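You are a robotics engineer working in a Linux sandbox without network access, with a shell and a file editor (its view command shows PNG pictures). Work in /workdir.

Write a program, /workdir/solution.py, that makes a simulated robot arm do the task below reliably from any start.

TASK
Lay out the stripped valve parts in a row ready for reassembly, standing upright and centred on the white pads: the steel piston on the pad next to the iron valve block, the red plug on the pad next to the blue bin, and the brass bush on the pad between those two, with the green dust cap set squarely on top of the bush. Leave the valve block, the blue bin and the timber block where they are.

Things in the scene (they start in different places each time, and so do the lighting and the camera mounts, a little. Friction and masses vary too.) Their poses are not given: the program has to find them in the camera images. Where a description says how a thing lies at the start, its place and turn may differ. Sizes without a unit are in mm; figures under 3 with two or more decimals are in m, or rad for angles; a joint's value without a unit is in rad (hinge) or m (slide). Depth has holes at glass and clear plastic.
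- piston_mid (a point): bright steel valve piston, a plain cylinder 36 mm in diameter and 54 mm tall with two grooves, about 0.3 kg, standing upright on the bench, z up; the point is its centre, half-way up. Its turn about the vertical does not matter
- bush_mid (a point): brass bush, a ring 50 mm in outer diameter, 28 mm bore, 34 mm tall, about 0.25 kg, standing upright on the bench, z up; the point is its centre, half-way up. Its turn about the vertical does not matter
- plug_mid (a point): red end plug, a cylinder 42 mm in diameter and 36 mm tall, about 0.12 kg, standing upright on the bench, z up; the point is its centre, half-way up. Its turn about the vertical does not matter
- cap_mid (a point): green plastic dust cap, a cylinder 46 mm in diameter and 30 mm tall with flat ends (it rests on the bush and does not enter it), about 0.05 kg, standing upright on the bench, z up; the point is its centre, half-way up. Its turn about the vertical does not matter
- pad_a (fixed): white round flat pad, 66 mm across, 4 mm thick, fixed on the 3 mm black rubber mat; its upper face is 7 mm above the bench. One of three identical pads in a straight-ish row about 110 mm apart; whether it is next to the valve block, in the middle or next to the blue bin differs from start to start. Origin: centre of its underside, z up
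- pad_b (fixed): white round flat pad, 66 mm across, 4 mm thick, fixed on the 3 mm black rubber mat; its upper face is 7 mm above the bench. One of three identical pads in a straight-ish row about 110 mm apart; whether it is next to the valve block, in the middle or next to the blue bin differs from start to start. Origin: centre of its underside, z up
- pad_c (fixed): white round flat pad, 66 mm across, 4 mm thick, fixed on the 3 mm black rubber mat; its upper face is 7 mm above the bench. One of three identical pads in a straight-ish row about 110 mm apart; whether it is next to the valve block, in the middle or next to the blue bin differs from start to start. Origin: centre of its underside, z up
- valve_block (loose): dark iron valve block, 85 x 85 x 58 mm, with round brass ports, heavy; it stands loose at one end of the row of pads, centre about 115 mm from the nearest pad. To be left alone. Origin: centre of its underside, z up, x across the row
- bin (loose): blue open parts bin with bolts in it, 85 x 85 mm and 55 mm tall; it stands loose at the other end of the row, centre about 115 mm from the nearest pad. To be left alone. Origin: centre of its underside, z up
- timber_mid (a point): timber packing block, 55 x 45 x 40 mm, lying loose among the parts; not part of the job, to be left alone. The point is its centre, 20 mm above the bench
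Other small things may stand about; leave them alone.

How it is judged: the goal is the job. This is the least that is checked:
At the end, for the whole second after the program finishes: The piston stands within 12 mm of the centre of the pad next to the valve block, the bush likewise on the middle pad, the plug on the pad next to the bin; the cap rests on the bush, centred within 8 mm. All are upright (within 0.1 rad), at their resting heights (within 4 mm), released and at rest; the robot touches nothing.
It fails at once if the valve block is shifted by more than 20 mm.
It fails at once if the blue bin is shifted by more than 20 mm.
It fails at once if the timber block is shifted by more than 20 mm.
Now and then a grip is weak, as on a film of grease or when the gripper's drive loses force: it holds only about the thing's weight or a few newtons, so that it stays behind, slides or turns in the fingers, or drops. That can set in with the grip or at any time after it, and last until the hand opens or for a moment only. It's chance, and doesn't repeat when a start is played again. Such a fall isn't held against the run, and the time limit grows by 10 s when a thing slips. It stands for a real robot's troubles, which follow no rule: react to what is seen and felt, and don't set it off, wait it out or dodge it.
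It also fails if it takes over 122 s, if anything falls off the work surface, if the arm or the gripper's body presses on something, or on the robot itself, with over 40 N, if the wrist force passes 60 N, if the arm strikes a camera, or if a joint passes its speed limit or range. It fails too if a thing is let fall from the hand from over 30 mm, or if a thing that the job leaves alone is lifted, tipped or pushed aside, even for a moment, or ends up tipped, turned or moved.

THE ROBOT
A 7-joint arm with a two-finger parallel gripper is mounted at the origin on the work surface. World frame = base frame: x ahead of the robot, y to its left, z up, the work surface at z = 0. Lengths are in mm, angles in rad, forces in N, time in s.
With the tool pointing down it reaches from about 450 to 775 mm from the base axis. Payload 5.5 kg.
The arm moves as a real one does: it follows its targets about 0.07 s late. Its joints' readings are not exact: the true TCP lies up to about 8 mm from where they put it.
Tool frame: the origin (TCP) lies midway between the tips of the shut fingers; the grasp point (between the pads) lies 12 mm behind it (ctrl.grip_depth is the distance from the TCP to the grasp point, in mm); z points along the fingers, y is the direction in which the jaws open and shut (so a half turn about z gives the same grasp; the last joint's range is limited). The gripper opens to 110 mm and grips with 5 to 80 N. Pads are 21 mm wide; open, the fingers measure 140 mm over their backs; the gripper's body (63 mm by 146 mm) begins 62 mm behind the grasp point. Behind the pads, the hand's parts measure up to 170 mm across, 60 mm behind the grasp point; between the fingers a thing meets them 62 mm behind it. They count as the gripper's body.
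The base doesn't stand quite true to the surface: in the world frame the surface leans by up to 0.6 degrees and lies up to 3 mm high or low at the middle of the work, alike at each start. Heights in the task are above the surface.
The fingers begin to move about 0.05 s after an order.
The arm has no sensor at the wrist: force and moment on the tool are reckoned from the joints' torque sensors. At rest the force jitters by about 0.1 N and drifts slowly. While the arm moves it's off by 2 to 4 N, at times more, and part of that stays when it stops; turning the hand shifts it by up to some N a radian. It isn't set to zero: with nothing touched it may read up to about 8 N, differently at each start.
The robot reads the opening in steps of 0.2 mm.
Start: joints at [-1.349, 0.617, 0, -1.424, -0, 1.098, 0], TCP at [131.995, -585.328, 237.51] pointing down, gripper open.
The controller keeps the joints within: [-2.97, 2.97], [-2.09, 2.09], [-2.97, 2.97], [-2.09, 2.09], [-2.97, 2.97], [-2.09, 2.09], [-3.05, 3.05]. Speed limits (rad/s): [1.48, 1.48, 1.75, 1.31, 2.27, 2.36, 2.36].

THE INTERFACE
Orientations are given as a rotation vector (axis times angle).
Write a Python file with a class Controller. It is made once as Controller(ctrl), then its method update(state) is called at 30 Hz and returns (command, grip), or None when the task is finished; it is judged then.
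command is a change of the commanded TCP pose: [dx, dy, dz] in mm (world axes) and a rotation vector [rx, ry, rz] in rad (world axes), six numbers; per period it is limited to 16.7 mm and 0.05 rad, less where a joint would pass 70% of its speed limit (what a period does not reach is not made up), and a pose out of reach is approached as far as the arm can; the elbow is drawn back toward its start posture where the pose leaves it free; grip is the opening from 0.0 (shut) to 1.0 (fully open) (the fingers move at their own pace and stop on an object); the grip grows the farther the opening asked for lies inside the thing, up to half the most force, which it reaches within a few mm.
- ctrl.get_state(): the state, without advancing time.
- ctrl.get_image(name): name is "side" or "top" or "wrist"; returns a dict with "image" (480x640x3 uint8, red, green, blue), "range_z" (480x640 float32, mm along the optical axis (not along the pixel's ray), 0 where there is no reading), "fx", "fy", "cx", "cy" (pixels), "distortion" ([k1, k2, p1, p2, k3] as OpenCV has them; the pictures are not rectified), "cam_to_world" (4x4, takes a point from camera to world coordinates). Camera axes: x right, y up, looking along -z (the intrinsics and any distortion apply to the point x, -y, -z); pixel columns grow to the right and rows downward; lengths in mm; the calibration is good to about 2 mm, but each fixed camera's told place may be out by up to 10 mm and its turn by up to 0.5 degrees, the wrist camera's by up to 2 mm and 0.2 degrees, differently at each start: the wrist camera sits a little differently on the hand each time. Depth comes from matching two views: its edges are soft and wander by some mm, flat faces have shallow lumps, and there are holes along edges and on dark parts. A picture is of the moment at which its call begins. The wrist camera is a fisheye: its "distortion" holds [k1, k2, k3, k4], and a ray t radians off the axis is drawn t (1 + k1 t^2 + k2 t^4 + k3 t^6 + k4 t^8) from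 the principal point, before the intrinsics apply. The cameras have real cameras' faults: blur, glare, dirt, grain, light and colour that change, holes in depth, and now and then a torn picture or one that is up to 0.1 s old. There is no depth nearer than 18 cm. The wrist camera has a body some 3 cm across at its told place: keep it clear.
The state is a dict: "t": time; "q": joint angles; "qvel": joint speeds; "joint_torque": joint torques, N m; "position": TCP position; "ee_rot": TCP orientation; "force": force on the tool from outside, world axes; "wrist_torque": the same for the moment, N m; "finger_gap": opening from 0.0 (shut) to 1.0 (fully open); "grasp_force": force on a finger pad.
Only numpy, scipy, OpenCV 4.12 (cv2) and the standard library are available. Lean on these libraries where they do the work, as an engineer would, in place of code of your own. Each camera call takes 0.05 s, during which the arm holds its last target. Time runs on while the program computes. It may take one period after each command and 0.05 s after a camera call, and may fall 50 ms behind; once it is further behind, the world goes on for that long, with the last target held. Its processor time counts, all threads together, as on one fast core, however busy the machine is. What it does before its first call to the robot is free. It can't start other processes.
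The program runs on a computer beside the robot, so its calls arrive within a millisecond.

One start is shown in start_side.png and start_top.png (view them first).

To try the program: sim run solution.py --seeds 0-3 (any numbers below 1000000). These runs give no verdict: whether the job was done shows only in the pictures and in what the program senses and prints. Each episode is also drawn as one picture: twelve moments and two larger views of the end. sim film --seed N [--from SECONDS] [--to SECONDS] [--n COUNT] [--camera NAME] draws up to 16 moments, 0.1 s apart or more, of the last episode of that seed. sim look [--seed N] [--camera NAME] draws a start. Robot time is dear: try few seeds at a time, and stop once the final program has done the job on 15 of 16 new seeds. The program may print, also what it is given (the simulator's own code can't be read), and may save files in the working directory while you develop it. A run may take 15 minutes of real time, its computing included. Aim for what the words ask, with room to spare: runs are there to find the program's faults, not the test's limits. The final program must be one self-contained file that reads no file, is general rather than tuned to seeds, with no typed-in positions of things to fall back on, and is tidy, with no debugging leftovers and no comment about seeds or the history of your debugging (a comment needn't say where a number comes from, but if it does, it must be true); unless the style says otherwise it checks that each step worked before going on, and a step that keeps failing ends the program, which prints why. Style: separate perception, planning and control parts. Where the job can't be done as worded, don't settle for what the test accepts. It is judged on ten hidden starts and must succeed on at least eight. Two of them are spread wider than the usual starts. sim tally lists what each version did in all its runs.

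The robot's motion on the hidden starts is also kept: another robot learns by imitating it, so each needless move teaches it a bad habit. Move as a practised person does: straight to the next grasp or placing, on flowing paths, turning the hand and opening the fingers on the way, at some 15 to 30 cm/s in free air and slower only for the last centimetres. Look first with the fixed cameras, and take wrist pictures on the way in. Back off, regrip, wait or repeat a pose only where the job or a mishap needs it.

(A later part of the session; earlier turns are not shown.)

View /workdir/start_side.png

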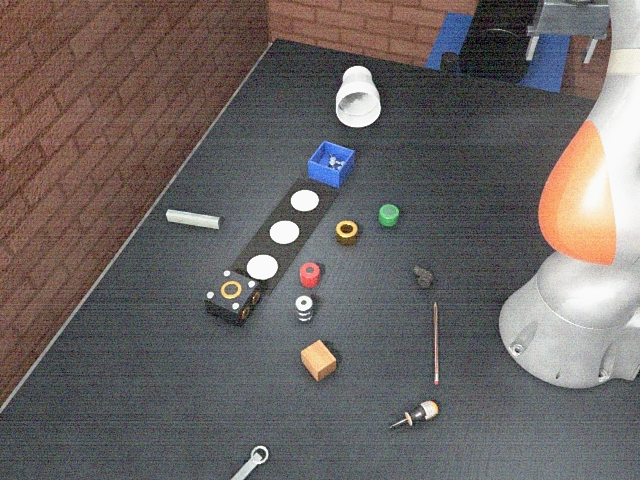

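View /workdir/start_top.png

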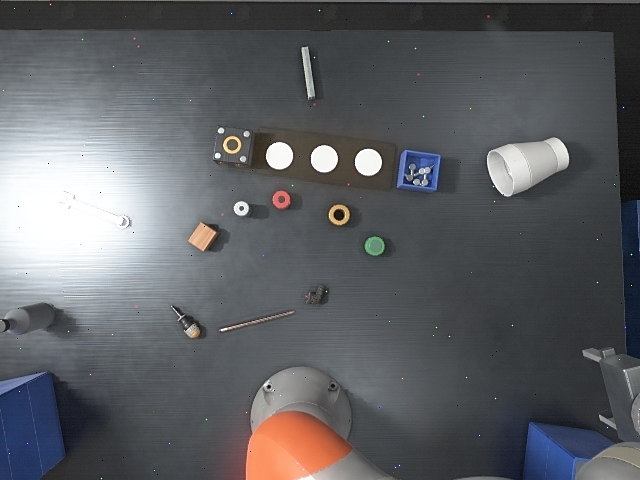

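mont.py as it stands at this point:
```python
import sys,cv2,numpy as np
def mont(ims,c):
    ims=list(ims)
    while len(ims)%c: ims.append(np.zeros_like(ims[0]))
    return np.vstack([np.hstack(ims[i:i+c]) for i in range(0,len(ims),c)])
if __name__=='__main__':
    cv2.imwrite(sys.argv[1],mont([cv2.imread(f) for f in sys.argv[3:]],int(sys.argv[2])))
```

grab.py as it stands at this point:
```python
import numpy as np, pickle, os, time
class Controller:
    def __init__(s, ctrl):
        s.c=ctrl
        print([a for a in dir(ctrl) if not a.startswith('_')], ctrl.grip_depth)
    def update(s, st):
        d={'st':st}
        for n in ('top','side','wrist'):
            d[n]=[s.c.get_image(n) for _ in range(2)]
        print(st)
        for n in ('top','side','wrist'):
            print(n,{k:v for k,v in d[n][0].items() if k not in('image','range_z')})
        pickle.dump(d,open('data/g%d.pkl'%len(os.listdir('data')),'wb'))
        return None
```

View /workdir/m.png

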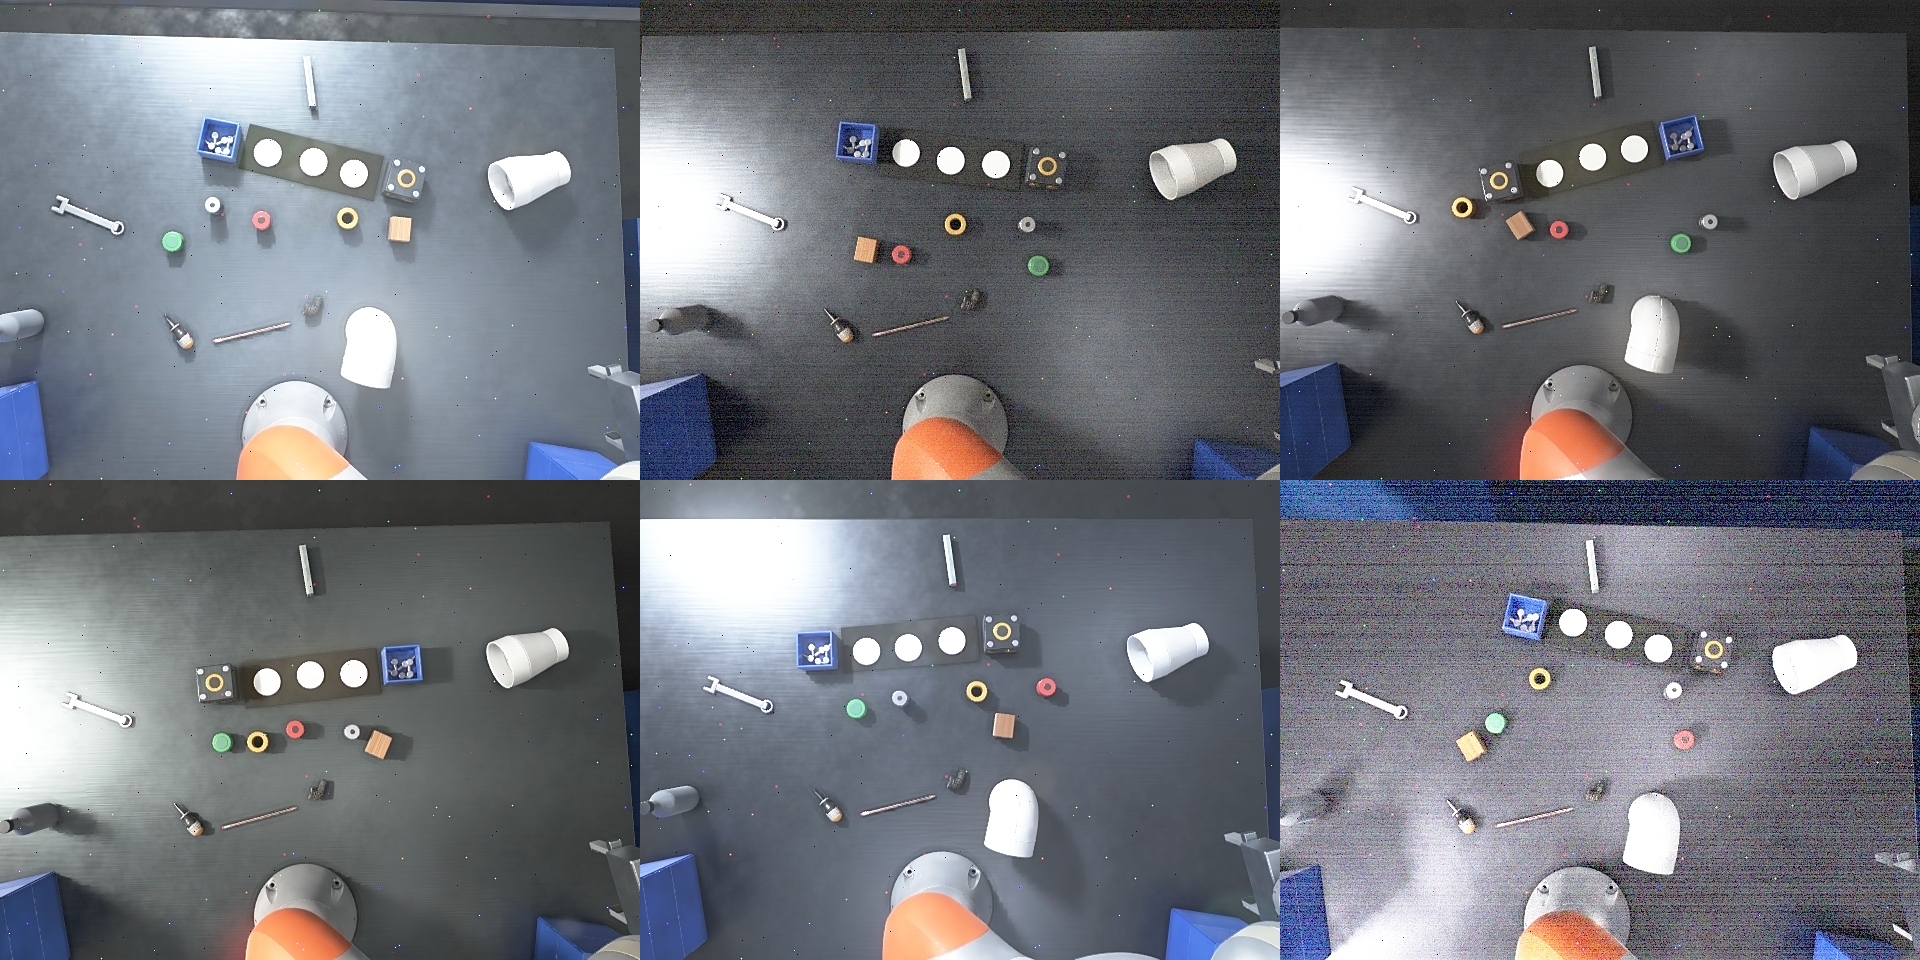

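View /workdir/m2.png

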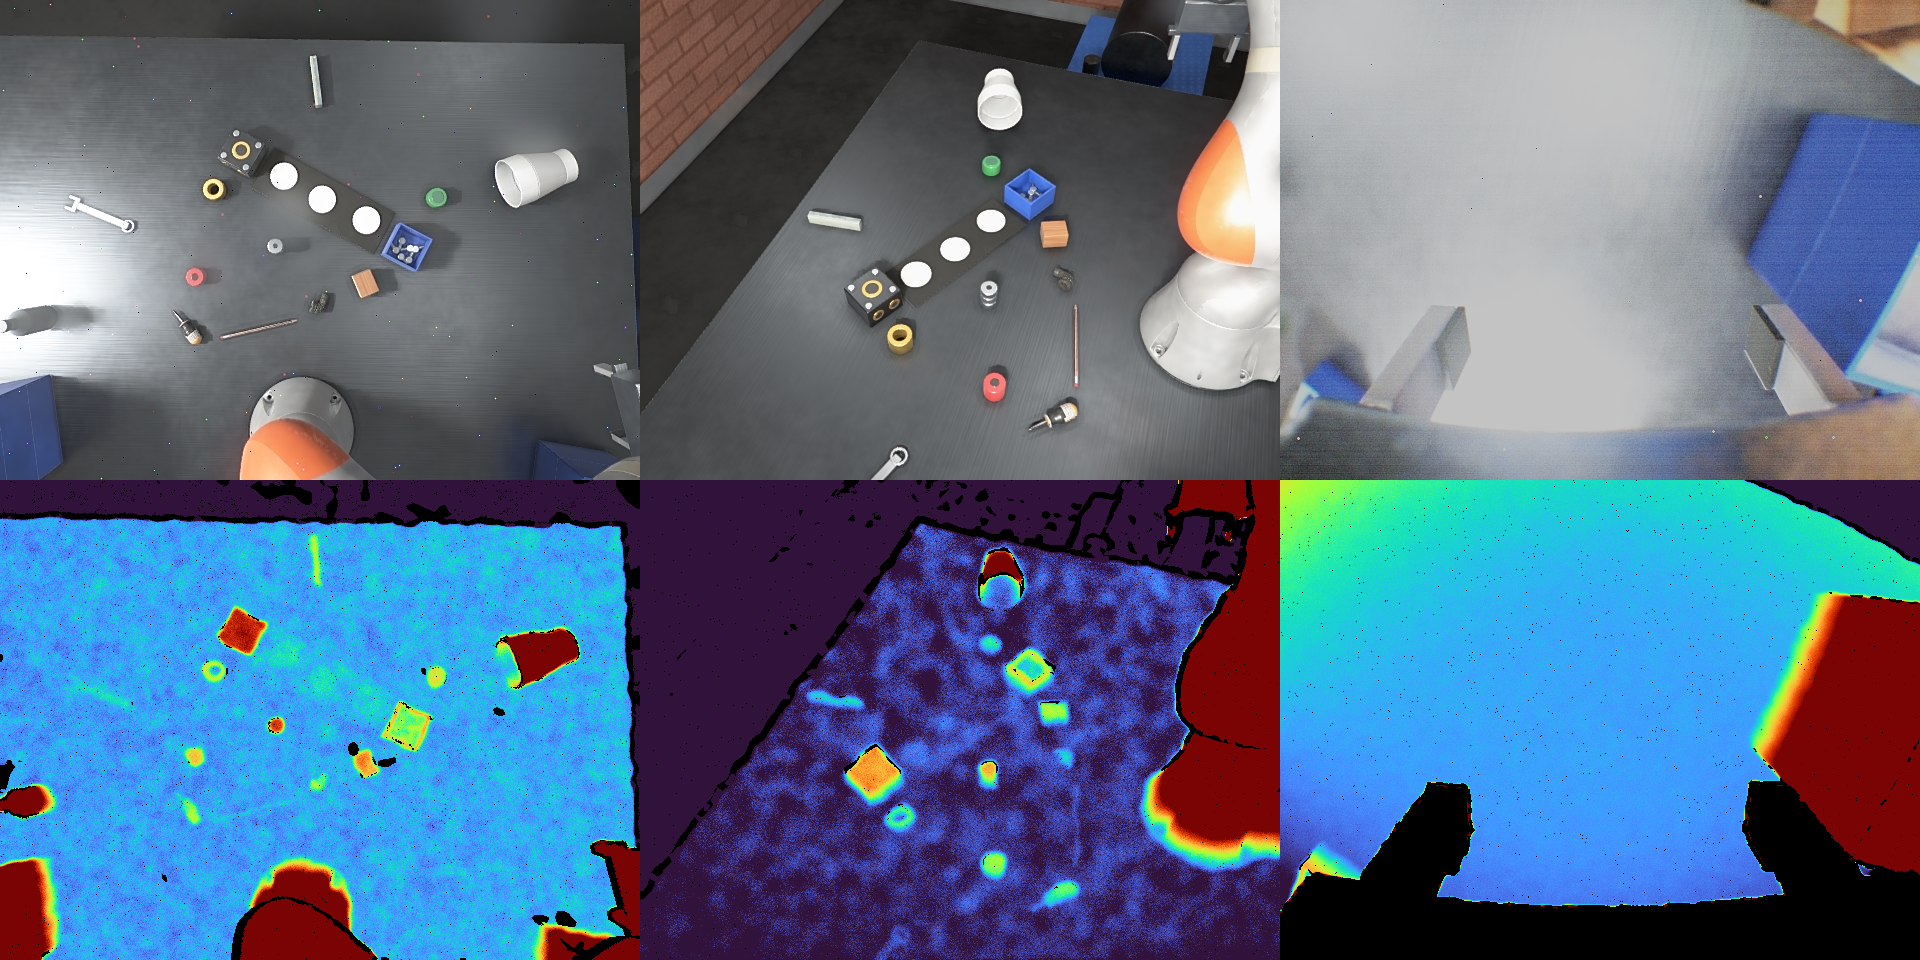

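```bash
cd /workdir; sed -i '/print/d; /for n in (.top.,.side.,.wrist.):$/{x;s/^/x/;/xx/{x;d};x}' grab.py; cat grab.py; sim run grab.py --seeds 1-11 | grep -c ran; ls -t data pics | head -40
python3 -c "
import pickle,cv2,numpy as np
from mont import mont
D=[pickle.load(open('data/g%d.pkl'%i,'rb')) for i in range(12)]
cv2.imwrite('m.png',mont([d['top'][0]['image'][40:360,100:540,::-1] for d in D],4))
cv2.imwrite('m2.png',mont([d['side'][0]['image'][100:450,120:560,::-1] for d in D],4))
"; for s in $(seq 100 123); do sim look --seed $s --camera top; done | tail -1
```

View /workdir/m.png

View /workdir/m2.png

```text
import numpy as np, pickle, os, time
class Controller:
    def __init__(s, ctrl):
        s.c=ctrl
    def update(s, st):
        d={'st':st}
        for n in ('top','side','wrist'):
            d[n]=[s.c.get_image(n) for _ in range(2)]
        pickle.dump(d,open('data/g%d.pkl'%len(os.listdir('data')),'wb'))
        return None
11
data:
g11.pkl
g10.pkl
g9.pkl
g8.pkl
g7.pkl
g6.pkl
g5.pkl
g4.pkl
g3.pkl
g2.pkl
g1.pkl
g0.pkl

pics:
look_7.png
look_6.png
look_5.png
look_4.png
look_3.png
look_2.png
look_1.png
picture: /workdir/pics/look_31.png
```

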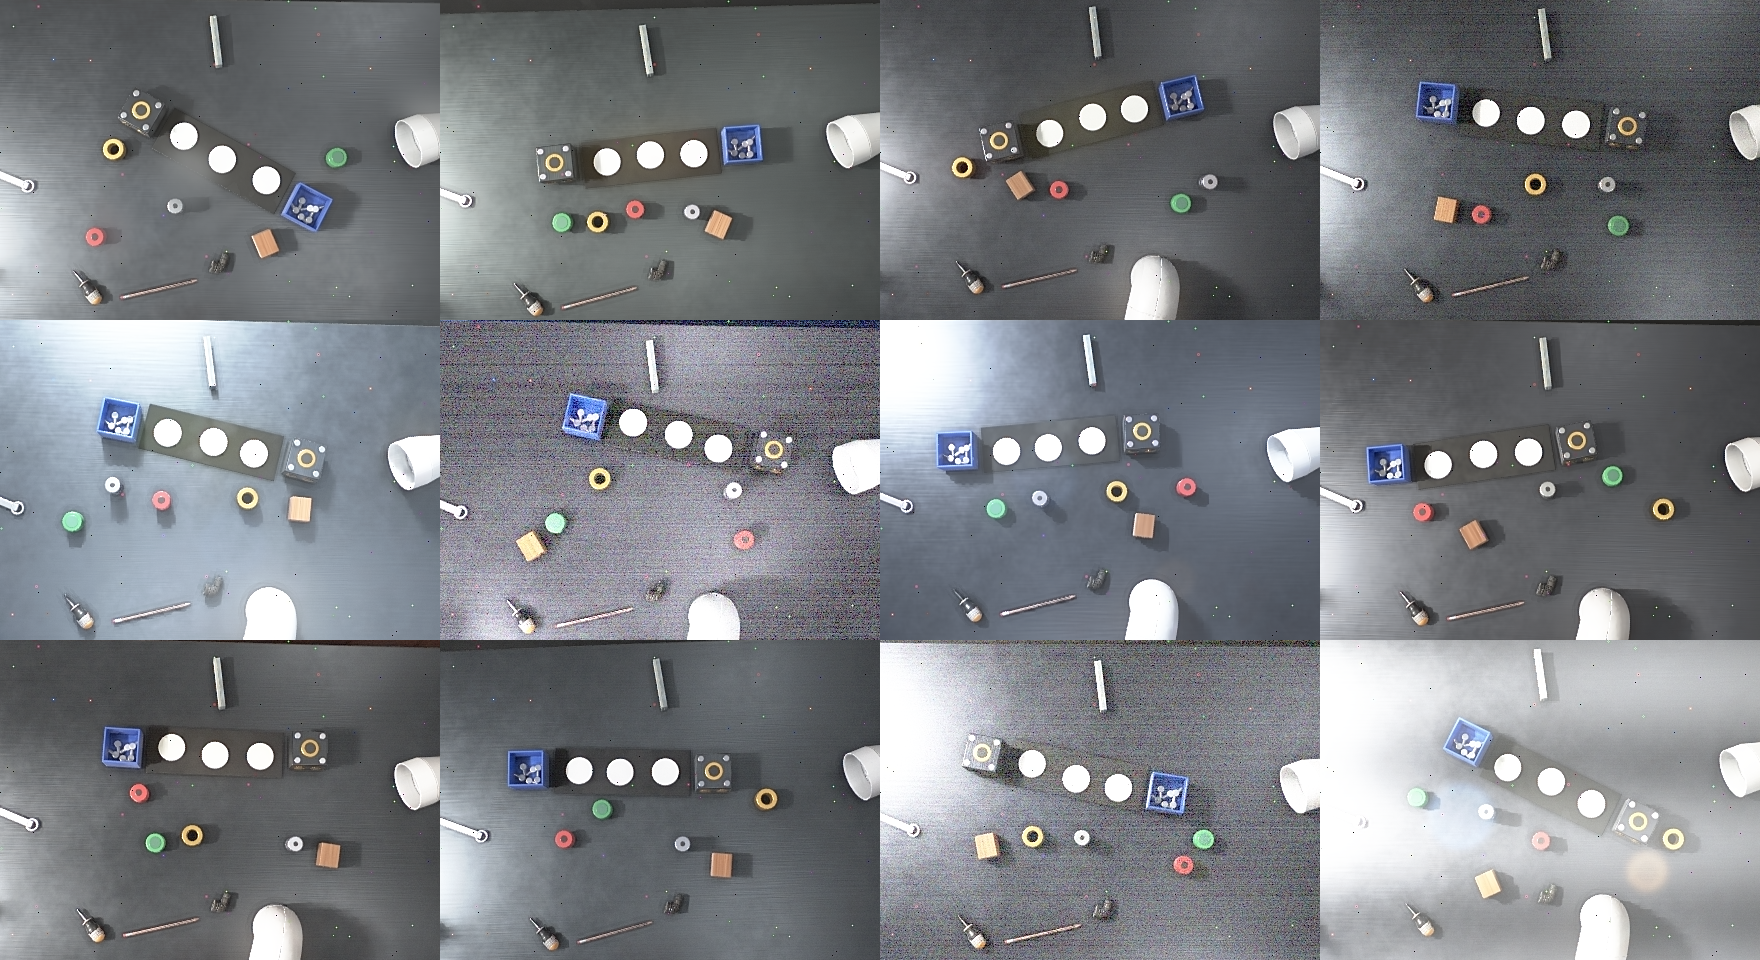

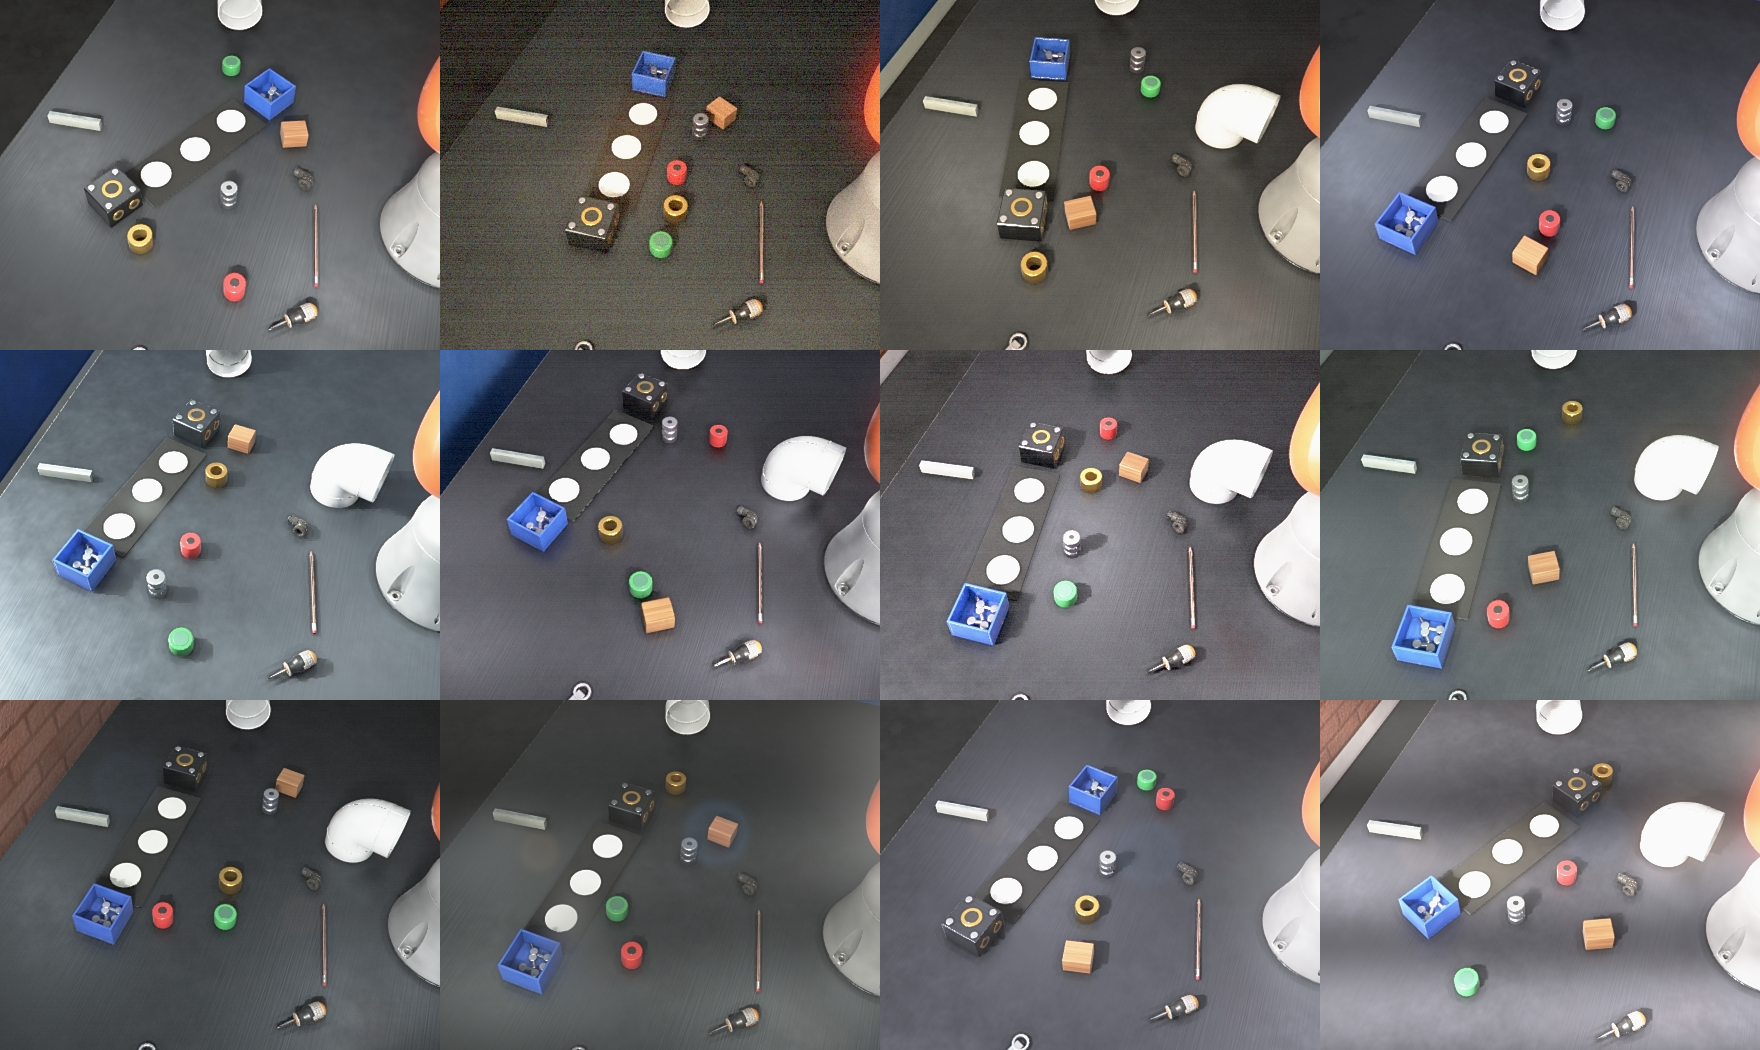

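```bash
cd /workdir; cat > t1.py <<'E'
import pickle,cv2,numpy as np
from mont import mont
cv2.imwrite('m.png',mont([cv2.imread('pics/look_%d.png'%i)[50:350,110:530] for i in range(8,32)],5))
ims=[]
for i in range(12):
  d=pickle.load(open('data/g%d.pkl'%i,'rb'))
  for n in ('top','side'):
    c=d[n][0];z=c['range_z'];v,u=np.mgrid[:480,:640]
    K=np.array([[c['fx'],0,c['cx']],[0,c['fy'],c['cy']],[0,0,1]])
    r=cv2.undistortPoints(np.stack([u,v],-1).reshape(-1,1,2).astype('f4'),K,c['distortion']).reshape(480,640,2)
    P=np.stack([r[...,0]*z,-r[...,1]*z,-z],-1)@c['cam_to_world'][:3,:3].T+c['cam_to_world'][:3,3]
    m=(z>0)&(P[...,0]>250)&(P[...,0]<800)&(abs(P[...,1])<400)
    Q=P[m];A=np.c_[Q[:,:2]-[550,0],np.ones(len(Q))];k=abs(Q[:,2]-np.median(Q[:,2]))<15
    for _ in range(4):
        w=np.linalg.lstsq(A[k],Q[k,2],rcond=None)[0];k=abs(Q[:,2]-A@w)<6
    print(i,n,np.round(w*[57.3,57.3,1],2),(Q[:,2]-A@w)[k].std().round(1), c['cam_to_world'][:3,3].round())
    h=P[...,2]-((P[...,0]-550)*w[0]+P[...,1]*w[1]+w[2])
    im=cv2.applyColorMap(np.clip((h+10)*3.4,0,255).astype('uint8'),cv2.COLORMAP_TURBO);im[z==0]=0
    ims.append(im[50:350,110:530] if n=='top' else im[120:420,130:550])
cv2.imwrite('m2.png',mont(ims,4))
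E
python3 t1.py
```

View /workdir/m.png

View /workdir/m2.png

```text
0 top [ 0.11 -0.1  -0.86] 2.7 [ 393.  -28. 1199.]
0 side [ -0.11  -0.04 -15.87] 2.8 [ 212.  750. 1055.]
1 top [ 0.17  0.02 -5.34] 2.7 [ 405.  -35. 1200.]
1 side [ 1.700e-01 -1.000e-02 -1.162e+01] 2.7 [ 205.  758. 1050.]
2 top [ 0.26 -0.5  -0.13] 2.8 [ 417.  -39. 1215.]
2 side [ 0.49 -0.6   2.59] 2.7 [ 229.  765. 1050.]
3 top [ 0.44 -0.01  2.52] 2.7 [ 389.  -36. 1183.]
3 side [ 0.76  0.03 -5.85] 2.7 [ 215.  761. 1060.]
4 top [ 0.29  0.33 -4.59] 2.7 [ 387.   -6. 1177.]
4 side [ 0.16 -0.08 -3.24] 2.8 [ 229.  747. 1052.]
5 top [ 0.52 -0.37 -1.53] 2.7 [ 383.  -22. 1178.]
5 side [ 0.7  -0.19 -1.45] 2.7 [ 212.  778. 1045.]
6 top [ 0.28 -0.06 -3.16] 2.7 [ 393.  -28. 1208.]
6 side [ 0.59  0.1  -2.  ] 2.8 [ 216.  747. 1072.]
7 top [ 0.68 -0.11 -1.38] 2.7 [ 371.  -28. 1187.]
7 side [ 0.27 -0.03 -1.08] 2.7 [ 204.  747. 1051.]
8 top [ 0.29 -0.27  5.81] 2.7 [ 389.  -15. 1215.]
8 side [ 0.21 -0.32  1.75] 2.7 [ 236.  766. 1053.]
9 top [0.09 0.37 1.76] 2.7 [ 386.  -37. 1199.]
9 side [ 0.35  0.05 -1.8 ] 2.8 [ 222.  777. 1051.]
10 top [ 0.34 -0.2  -2.93] 2.7 [ 407.  -30. 1196.]
10 side [  0.06   0.24 -13.78] 2.8 [ 203.  773. 1052.]
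11 top [ 0.   -0.1  -7.57] 2.8 [ 398.  -26. 1213.]
11 side [ 0.33 -0.03  6.02] 2.8 [ 230.  736. 1064.]
```

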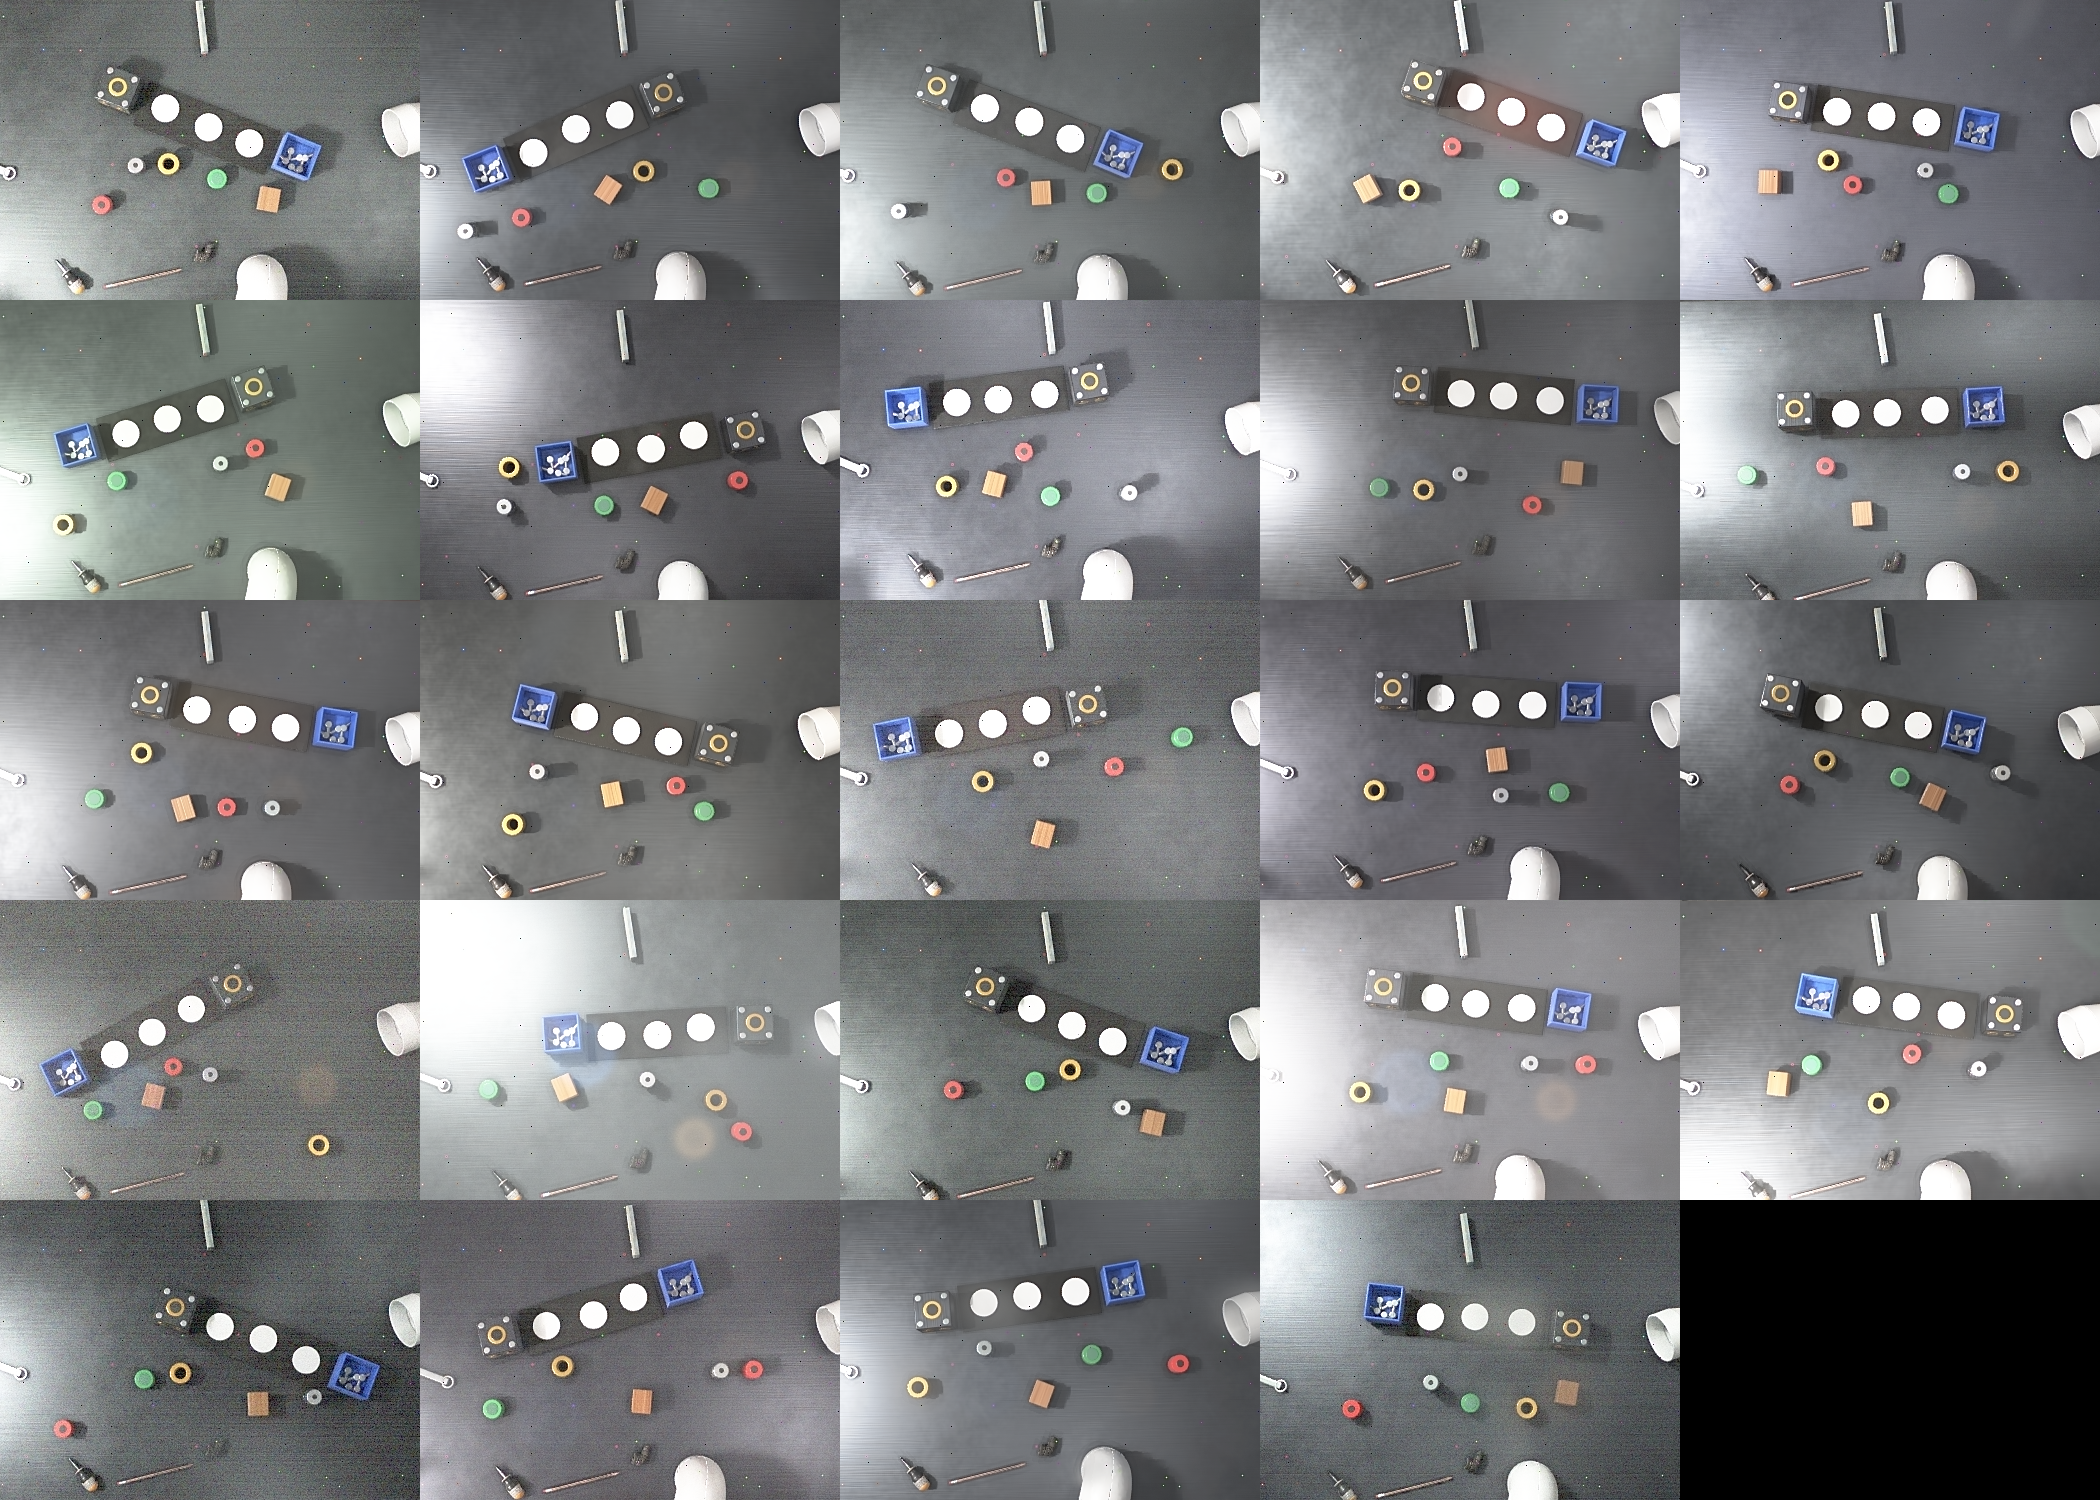

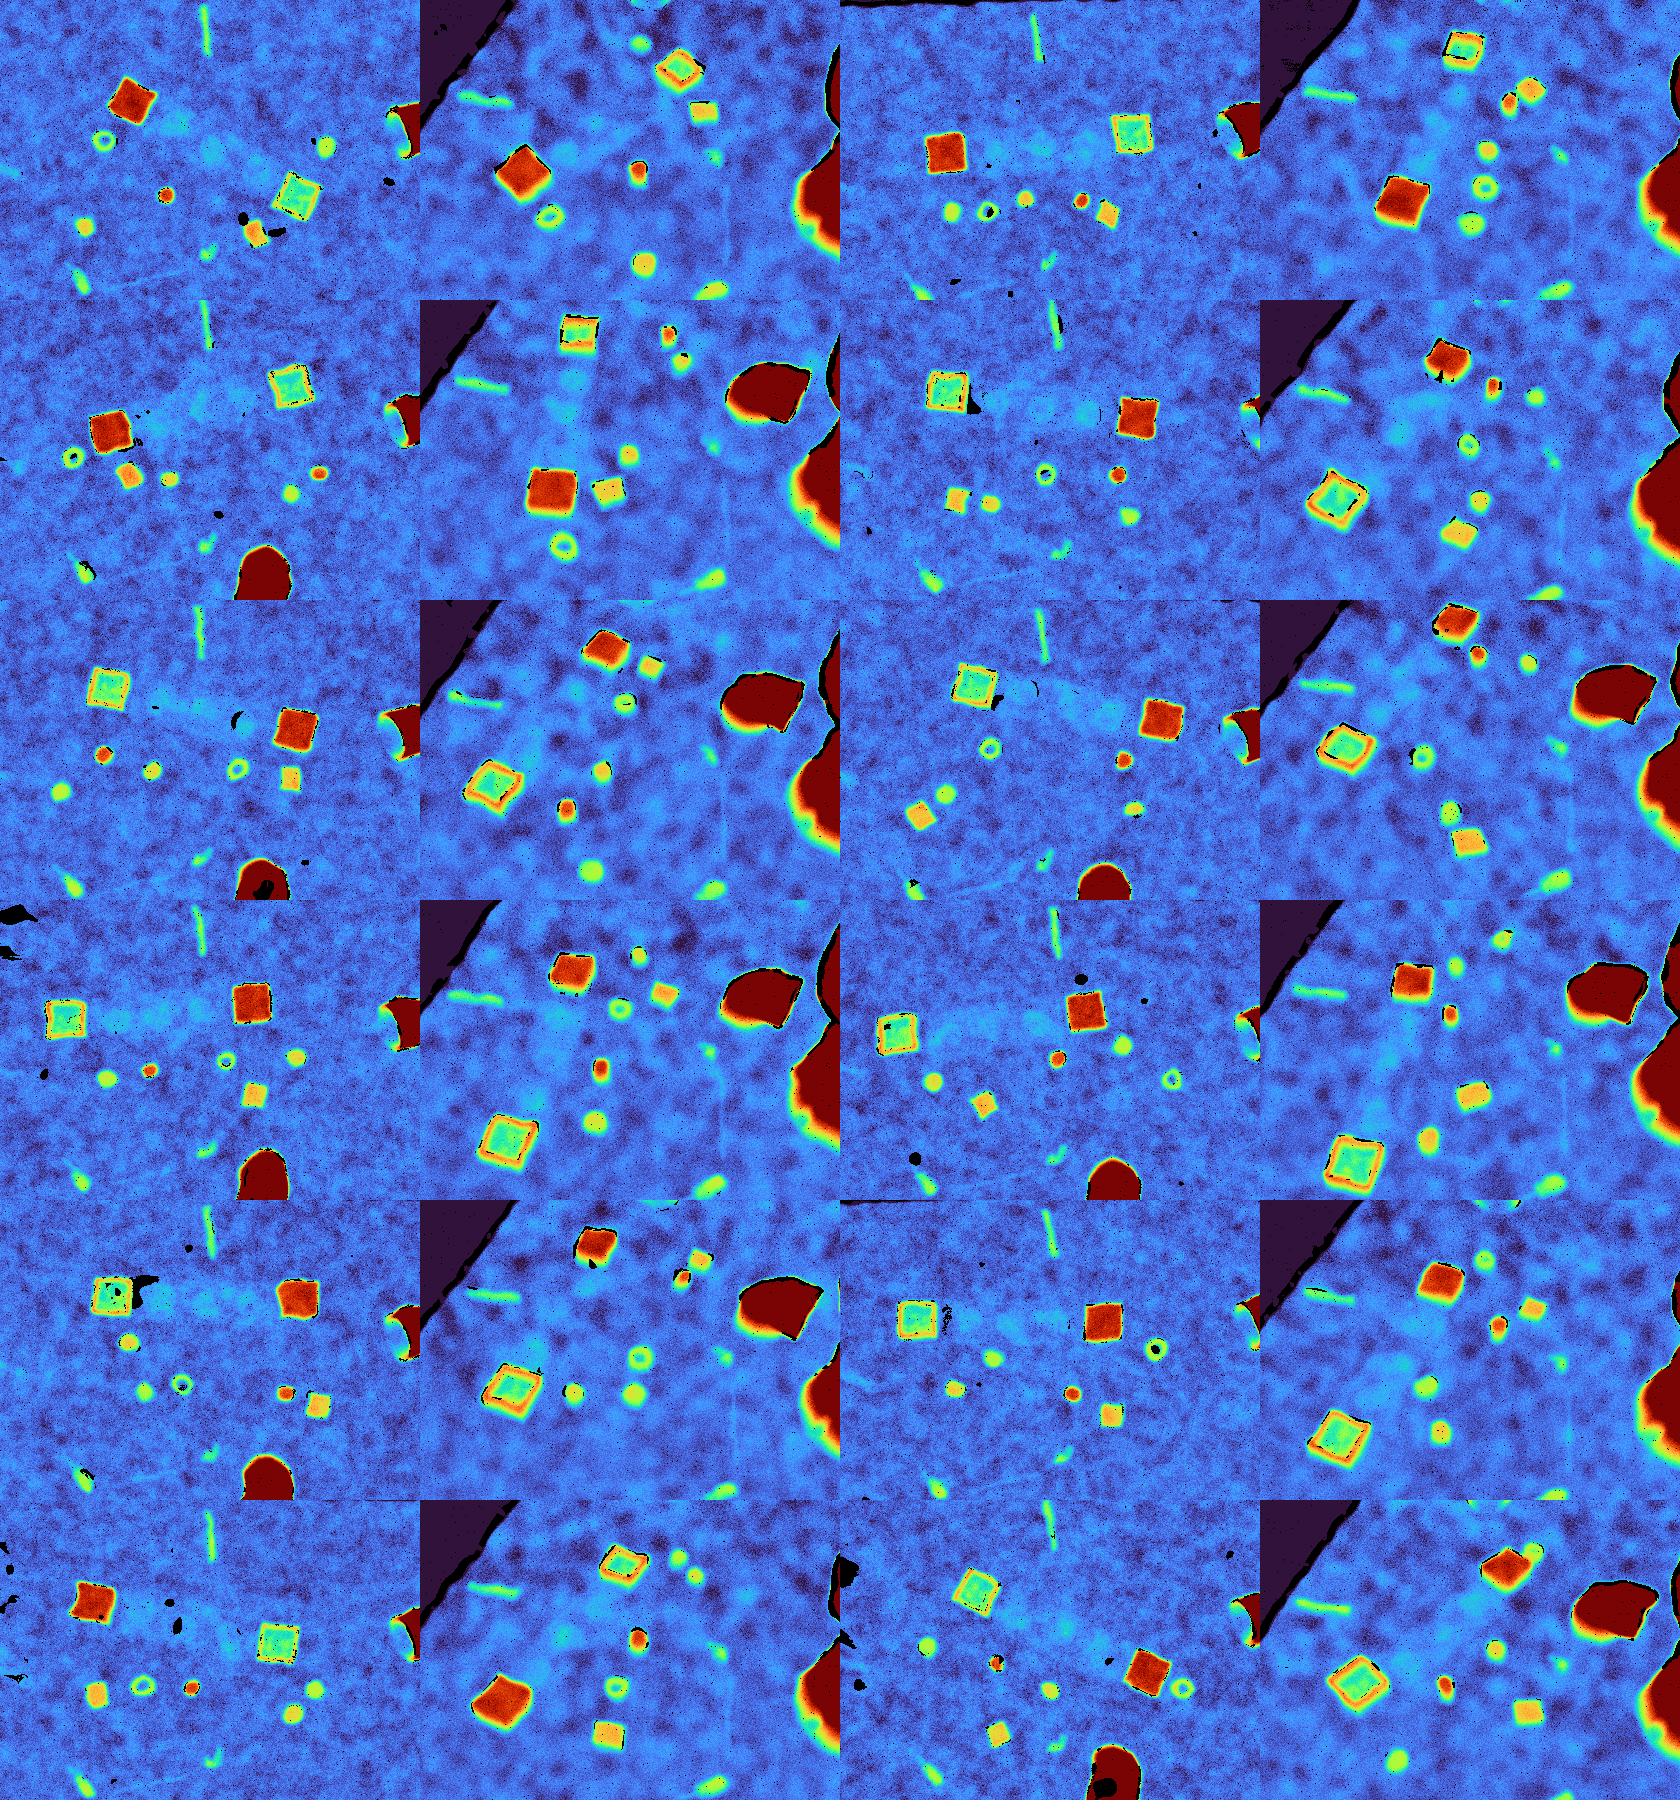

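```bash
cd /workdir; cat > p1.py <<'E'
import itertools
from collections import namedtuple
import cv2, numpy as np
from scipy import ndimage
from scipy.spatial.transform import Rotation
cv2.setNumThreads(1)

Shape = namedtuple("Shape", "name radius height bore hue")
PISTON = Shape("piston", 18.0, 54.0, 0.0, None)
BUSH = Shape("bush", 25.0, 34.0, 14.0, 45.0)
PLUG = Shape("plug", 21.0, 36.0, 0.0, 0.0)
CAP = Shape("cap", 23.0, 30.0, 0.0, 135.0)
PAD = Shape("pad", 33.0, 7.0, 0.0, None)
PARTS=(PISTON,BUSH,PLUG,CAP)

class Grid:
    def __init__(self, centre, size, step):
        self.step = step
        self.shape = (int(size[0] / step) | 1, int(size[1] / step) | 1)
        self.origin = np.asarray(centre[:2], float) - step * (np.array(self.shape) - 1) / 2
        self.x = (self.origin[0] + step * np.arange(self.shape[0], dtype=np.float32)[:, None]).astype(np.float32)
        self.y = (self.origin[1] + step * np.arange(self.shape[1], dtype=np.float32)[None, :]).astype(np.float32)
    def point(self, cell): return self.origin + self.step * np.asarray(cell)
    def cell(self, xy): return np.rint((np.asarray(xy) - self.origin) / self.step).astype(int)
    def distance(self, xy): return np.hypot(self.x - float(xy[0]), self.y - float(xy[1]))
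    def peak(self, score):
        cell = np.unravel_index(np.argmax(score), self.shape)
        return self.point(cell), float(score[cell])
    def ring_mean(self, values, inner, outer):
        n = int(outer / self.step) + 1
        r = self.step * np.hypot(*np.mgrid[-n:n + 1, -n:n + 1])
        k = ((r >= inner) & (r <= outer)).astype(np.float32)
        return cv2.filter2D(values.astype(np.float32), -1, k / k.sum())

class View:
    def __init__(self, shot):
        self.image = cv2.medianBlur(shot["image"], 3)
        self.depth = shot["range_z"]
        self.K = np.array([[shot["fx"], 0, shot["cx"]], [0, shot["fy"], shot["cy"]], [0, 0, 1.0]])
        self.distortion = np.asarray(shot["distortion"], float)
        self.lens = cv2.fisheye if len(self.distortion) == 4 else cv2
        pose = np.asarray(shot["cam_to_world"], float)
        self.rot = pose[:3, :3] * [1, -1, -1]
        self.eye = pose[:3, 3].copy()
        self.plane = np.zeros(3)
    def bench(self, x, y): 
        a,b,c=map(float,self.plane)
        return a*x+b*y+c
    def overhead(self, grid, level):
        a, b, _ = self.plane
        corner = np.append(grid.origin, self.bench(*grid.origin) + level)
        to_ray = self.rot.T @ np.column_stack([grid.step * np.array([0, 1, b]), grid.step * np.array([1, 0, a]), corner - self.eye])
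        u, v = self.lens.initUndistortRectifyMap(self.K, self.distortion, np.linalg.inv(to_ray), np.eye(3), grid.shape[::-1], cv2.CV_32FC1)
        colour = cv2.remap(self.image, u, v, cv2.INTER_LINEAR).astype(np.float32)
        depth = cv2.remap(self.depth, u, v, cv2.INTER_NEAREST)
        rows, cols = np.ogrid[:grid.shape[0], :grid.shape[1]]
        ratio = np.where(depth > 0, depth, np.nan) / (to_ray[2, 0] * cols + to_ray[2, 1] * rows + to_ray[2, 2]).astype(np.float32)
        eye_h = float(self.eye[2] - self.bench(*self.eye[:2]))
        return colour, eye_h - (eye_h - level) * ratio
    def points(self, grid):
        colour, h = self.overhead(grid, 0.0)
        ok = np.isfinite(h)
        k = h / (self.eye[2] - self.bench(*self.eye[:2]))
        x = grid.x + (self.eye[0] - grid.x) * k
        y = grid.y + (self.eye[1] - grid.y) * k
        return np.column_stack([x[ok], y[ok], h[ok]]), colour[ok]
    def fit_bench(self, grid):
        p, colour = self.points(grid)
        A = np.column_stack([p[:, :2], np.ones(len(p))])
        keep = np.abs(p[:, 2] - np.median(p[:, 2])) < 12
        for tol in (8, 5, 5):
            w = np.linalg.lstsq(A[keep], p[keep, 2], rcond=None)[0]
            keep = np.abs(p[:, 2] - A @ w) < tol
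        self.plane = self.plane + w
        grey = np.median(colour[keep],0)+10
        self.gain = (grey.mean()/grey).astype(np.float32)

def hue_match(colour, hue):
    h, s, v = cv2.split(cv2.cvtColor(colour / 255, cv2.COLOR_RGB2HSV))
    off = (h - hue + 180) % 360 - 180
    return np.exp(-(off / 28) ** 2) * np.clip(s * v / (v + 0.1) / 0.3, 0, 1)

def pad_score(view, grid):
    colour, h = view.overhead(grid, PAD.height)
    white = np.minimum(np.minimum(colour[...,0],colour[...,1]),colour[...,2])
    inside, outside = grid.ring_mean(white, 0, 31), grid.ring_mean(white, 36, 44)
    raised = grid.ring_mean(np.nan_to_num(h) > 22, 0, 40)
    return (inside - outside) / 255 - raised

def part_score(view, grid, shape, base=0.0):
    level = base + shape.height
    colour, h = view.overhead(grid, level)
    colour = cv2.blur(colour, (3,3)) * view.gain
    top = np.nan_to_num(np.exp(-((h - level + 3) / 11) ** 2), nan=0.4)
    r = shape.radius
    score = grid.ring_mean(top, shape.bore, r - 3) - grid.ring_mean(np.nan_to_num(h) > level - 12, r + 5, r + 12)
    if shape.hue is None:
        sat = np.clip(cv2.cvtColor(colour / 255, cv2.COLOR_RGB2HSV)[...,1]/0.4,0,1)
        return score - np.maximum(grid.ring_mean(sat, 0, r)-0.3,0)*1.5
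    tint = hue_match(colour, shape.hue)
    paint = grid.ring_mean(tint, max(shape.bore, 0.5*r), r - 1) - 0.5*grid.ring_mean(tint, r + 4, r + 10)
    if shape.bore: paint -= 0.5*grid.ring_mean(tint, 0, shape.bore-3)
    return np.minimum(score+0.3,paint+0.3)*0.5+(score + paint) / 4-0.15

def peaks(grid,score,n,r):
    score=score.copy();out=[]
    for _ in range(n):
        xy,s=grid.peak(score);out.append((xy,s));score[grid.distance(xy)<r]=-9
    return out
if __name__=='__main__':
    import pickle,time
    G=Grid((560,0),(560,940),2.5)
    for i in range(12):
        d=pickle.load(open('data/g%d.pkl'%i,'rb'))
        for n in ('top','side'):
            t=time.time()
            v=View(d[n][0]);v.fit_bench(Grid((560,0),(500,800),8))
            s='%d %s pads '%(i,n)+' '.join('%.2f'%p[1] for p in peaks(G,pad_score(v,G),4,60))
            for p in PARTS:
                pk=peaks(G,part_score(v,G,p),2,40);s+=' | %s %s %.2f %.2f'%(p.name,pk[0][0].round(),pk[0][1],pk[1][1])
            print(s,'%.3f'%(time.time()-t))
E
python3 p1.py
```

```text
0 top pads 0.69 0.67 0.64 0.13 | piston [432.  65.] 0.85 0.36 | bush [565. 220.] 0.49 0.22 | plug [358. 258.] 0.86 0.37 | cap [ 552. -315.] 0.74 0.17 0.237
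0 side pads 0.71 0.69 0.69 0.15 | piston [425.  72.] 0.90 0.40 | bush [560. 222.] 0.45 0.23 | plug [350. 255.] 0.82 0.34 | cap [ 550. -315.] 0.74 0.17 0.223
1 top pads 0.72 0.72 0.69 0.16 | piston [ 430. -118.] 0.81 0.41 | bush [410. 108.] 0.55 0.25 | plug [438.  18.] 0.80 0.37 | cap [410. 192.] 0.74 0.16 0.220
1 side pads 0.71 0.71 0.70 0.15 | piston [ 432. -112.] 0.82 0.40 | bush [412. 105.] 0.45 0.20 | plug [440.  12.] 0.76 0.26 | cap [412. 192.] 0.84 0.16 0.216
2 top pads 0.71 0.71 0.69 0.11 | piston [ 468. -302.] 0.81 0.31 | bush [498. 288.] 0.66 0.18 | plug [448.  52.] 0.83 0.24 | cap [ 418. -240.] 0.76 0.16 0.192
2 side pads 0.74 0.72 0.71 0.19 | piston [ 472. -290.] 0.81 0.46 | bush [500. 300.] 0.46 0.23 | plug [452.  60.] 0.80 0.30 | cap [ 420. -235.] 0.67 0.17 0.194
3 top pads 0.74 0.74 0.73 0.15 | piston [ 472. -165.] 0.85 0.40 | bush [478.   2.] 0.51 0.28 | plug [408. 130.] 0.83 0.33 | cap [ 380. -195.] 0.64 0.17 0.195
3 side pads 0.69 0.68 0.65 0.28 | piston [ 482. -155.] 0.76 0.41 | bush [482.   8.] 0.44 0.23 | plug [410. 132.] 0.80 0.24 | cap [ 385. -185.] 0.71 0.18 0.195
4 top pads 0.57 0.55 0.53 0.17 | piston [520. 205.] 0.90 0.34 | bush [ 495. -105.] 0.66 0.29 | plug [488.  95.] 0.88 0.28 | cap [435. 302.] 0.66 0.17 0.203
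4 side pads 0.63 0.60 0.56 0.19 | piston [520. 200.] 0.86 0.43 | bush [ 500. -112.] 0.40 0.23 | plug [490.  85.] 0.80 0.32 | cap [438. 298.] 0.77 0.21 0.209
5 top pads 0.66 0.62 0.62 0.15 | piston [ 530. -218.] 0.90 0.37 | bush [552.  95.] 0.52 0.25 | plug [ 418. -245.] 0.77 0.20 | cap [448. 195.] 0.61 0.16 0.208
5 side pads 0.70 0.69 0.69 0.21 | piston [ 535. -208.] 0.89 0.42 | bush [558. 105.] 0.41 0.21 | plug [ 420. -240.] 0.74 0.19 | cap [452. 208.] 0.81 0.18 0.209
6 top pads 0.62 0.59 0.56 0.12 | piston [482.  98.] 0.69 0.32 | bush [505. -85.] 0.59 0.25 | plug [ 512. -255.] 0.84 0.35 | cap [468. 205.] 0.70 0.17 0.196
6 side pads 0.58 0.56 0.55 0.22 | piston [492. 105.] 0.78 0.54 | bush [508. -70.] 0.37 0.21 | plug [ 520. -255.] 0.77 0.23 | cap [462. 218.] 0.63 0.18 0.192
7 top pads 0.72 0.70 0.69 0.10 | piston [520. -38.] 0.90 0.41 | bush [ 482. -308.] 0.47 0.24 | plug [458. 255.] 0.84 0.38 | cap [ 558. -190.] 0.82 0.18 0.209
7 side pads 0.61 0.60 0.56 0.36 | piston [520. -20.] 0.83 0.46 | bush [ 485. -302.] 0.42 0.20 | plug [462. 268.] 0.76 0.29 | cap [ 565. -182.] 0.78 0.19 0.208
8 top pads 0.73 0.71 0.70 0.12 | piston [ 438. -215.] 0.88 0.43 | bush [455.  30.] 0.52 0.21 | plug [555. 162.] 0.80 0.34 | cap [435. 118.] 0.77 0.16 0.201
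8 side pads 0.69 0.69 0.68 0.13 | piston [ 422. -215.] 0.77 0.40 | bush [450.  28.] 0.43 0.20 | plug [550. 158.] 0.78 0.30 | cap [430. 115.] 0.80 0.19 0.201
9 top pads 0.76 0.74 0.72 0.16 | piston [432. -60.] 0.80 0.28 | bush [ 535. -262.] 0.50 0.25 | plug [455. 220.] 0.85 0.39 | cap [522. 130.] 0.73 0.17 0.191
9 side pads 0.68 0.64 0.52 0.42 | piston [438. -42.] 0.91 0.44 | bush [ 542. -248.] 0.38 0.20 | plug [460. 235.] 0.82 0.37 | cap [528. 148.] 0.80 0.18 0.187
10 top pads 0.58 0.57 0.54 0.11 | piston [468.  22.] 0.82 0.35 | bush [470. 140.] 0.63 0.26 | plug [ 410. -218.] 0.85 0.22 | cap [ 470. -268.] 0.77 0.16 0.206
10 side pads 0.65 0.62 0.61 0.49 | piston [458.  32.] 0.87 0.40 | bush [460. 150.] 0.50 0.26 | plug [ 402. -210.] 0.77 0.23 | cap [ 462. -258.] 0.75 0.19 0.202
11 top pads 0.50 0.45 0.39 0.06 | piston [478. 110.] 0.74 0.40 | bush [ 418. -338.] 0.40 0.27 | plug [412. -20.] 0.52 0.20 | cap [520. 280.] 0.43 0.18 0.189
11 side pads 0.61 0.54 0.51 0.28 | piston [502. 120.] 0.79 0.40 | bush [ 440. -330.] 0.41 0.27 | plug [435. -15.] 0.78 0.22 | cap [538. 290.] 0.68 0.17 0.194
```

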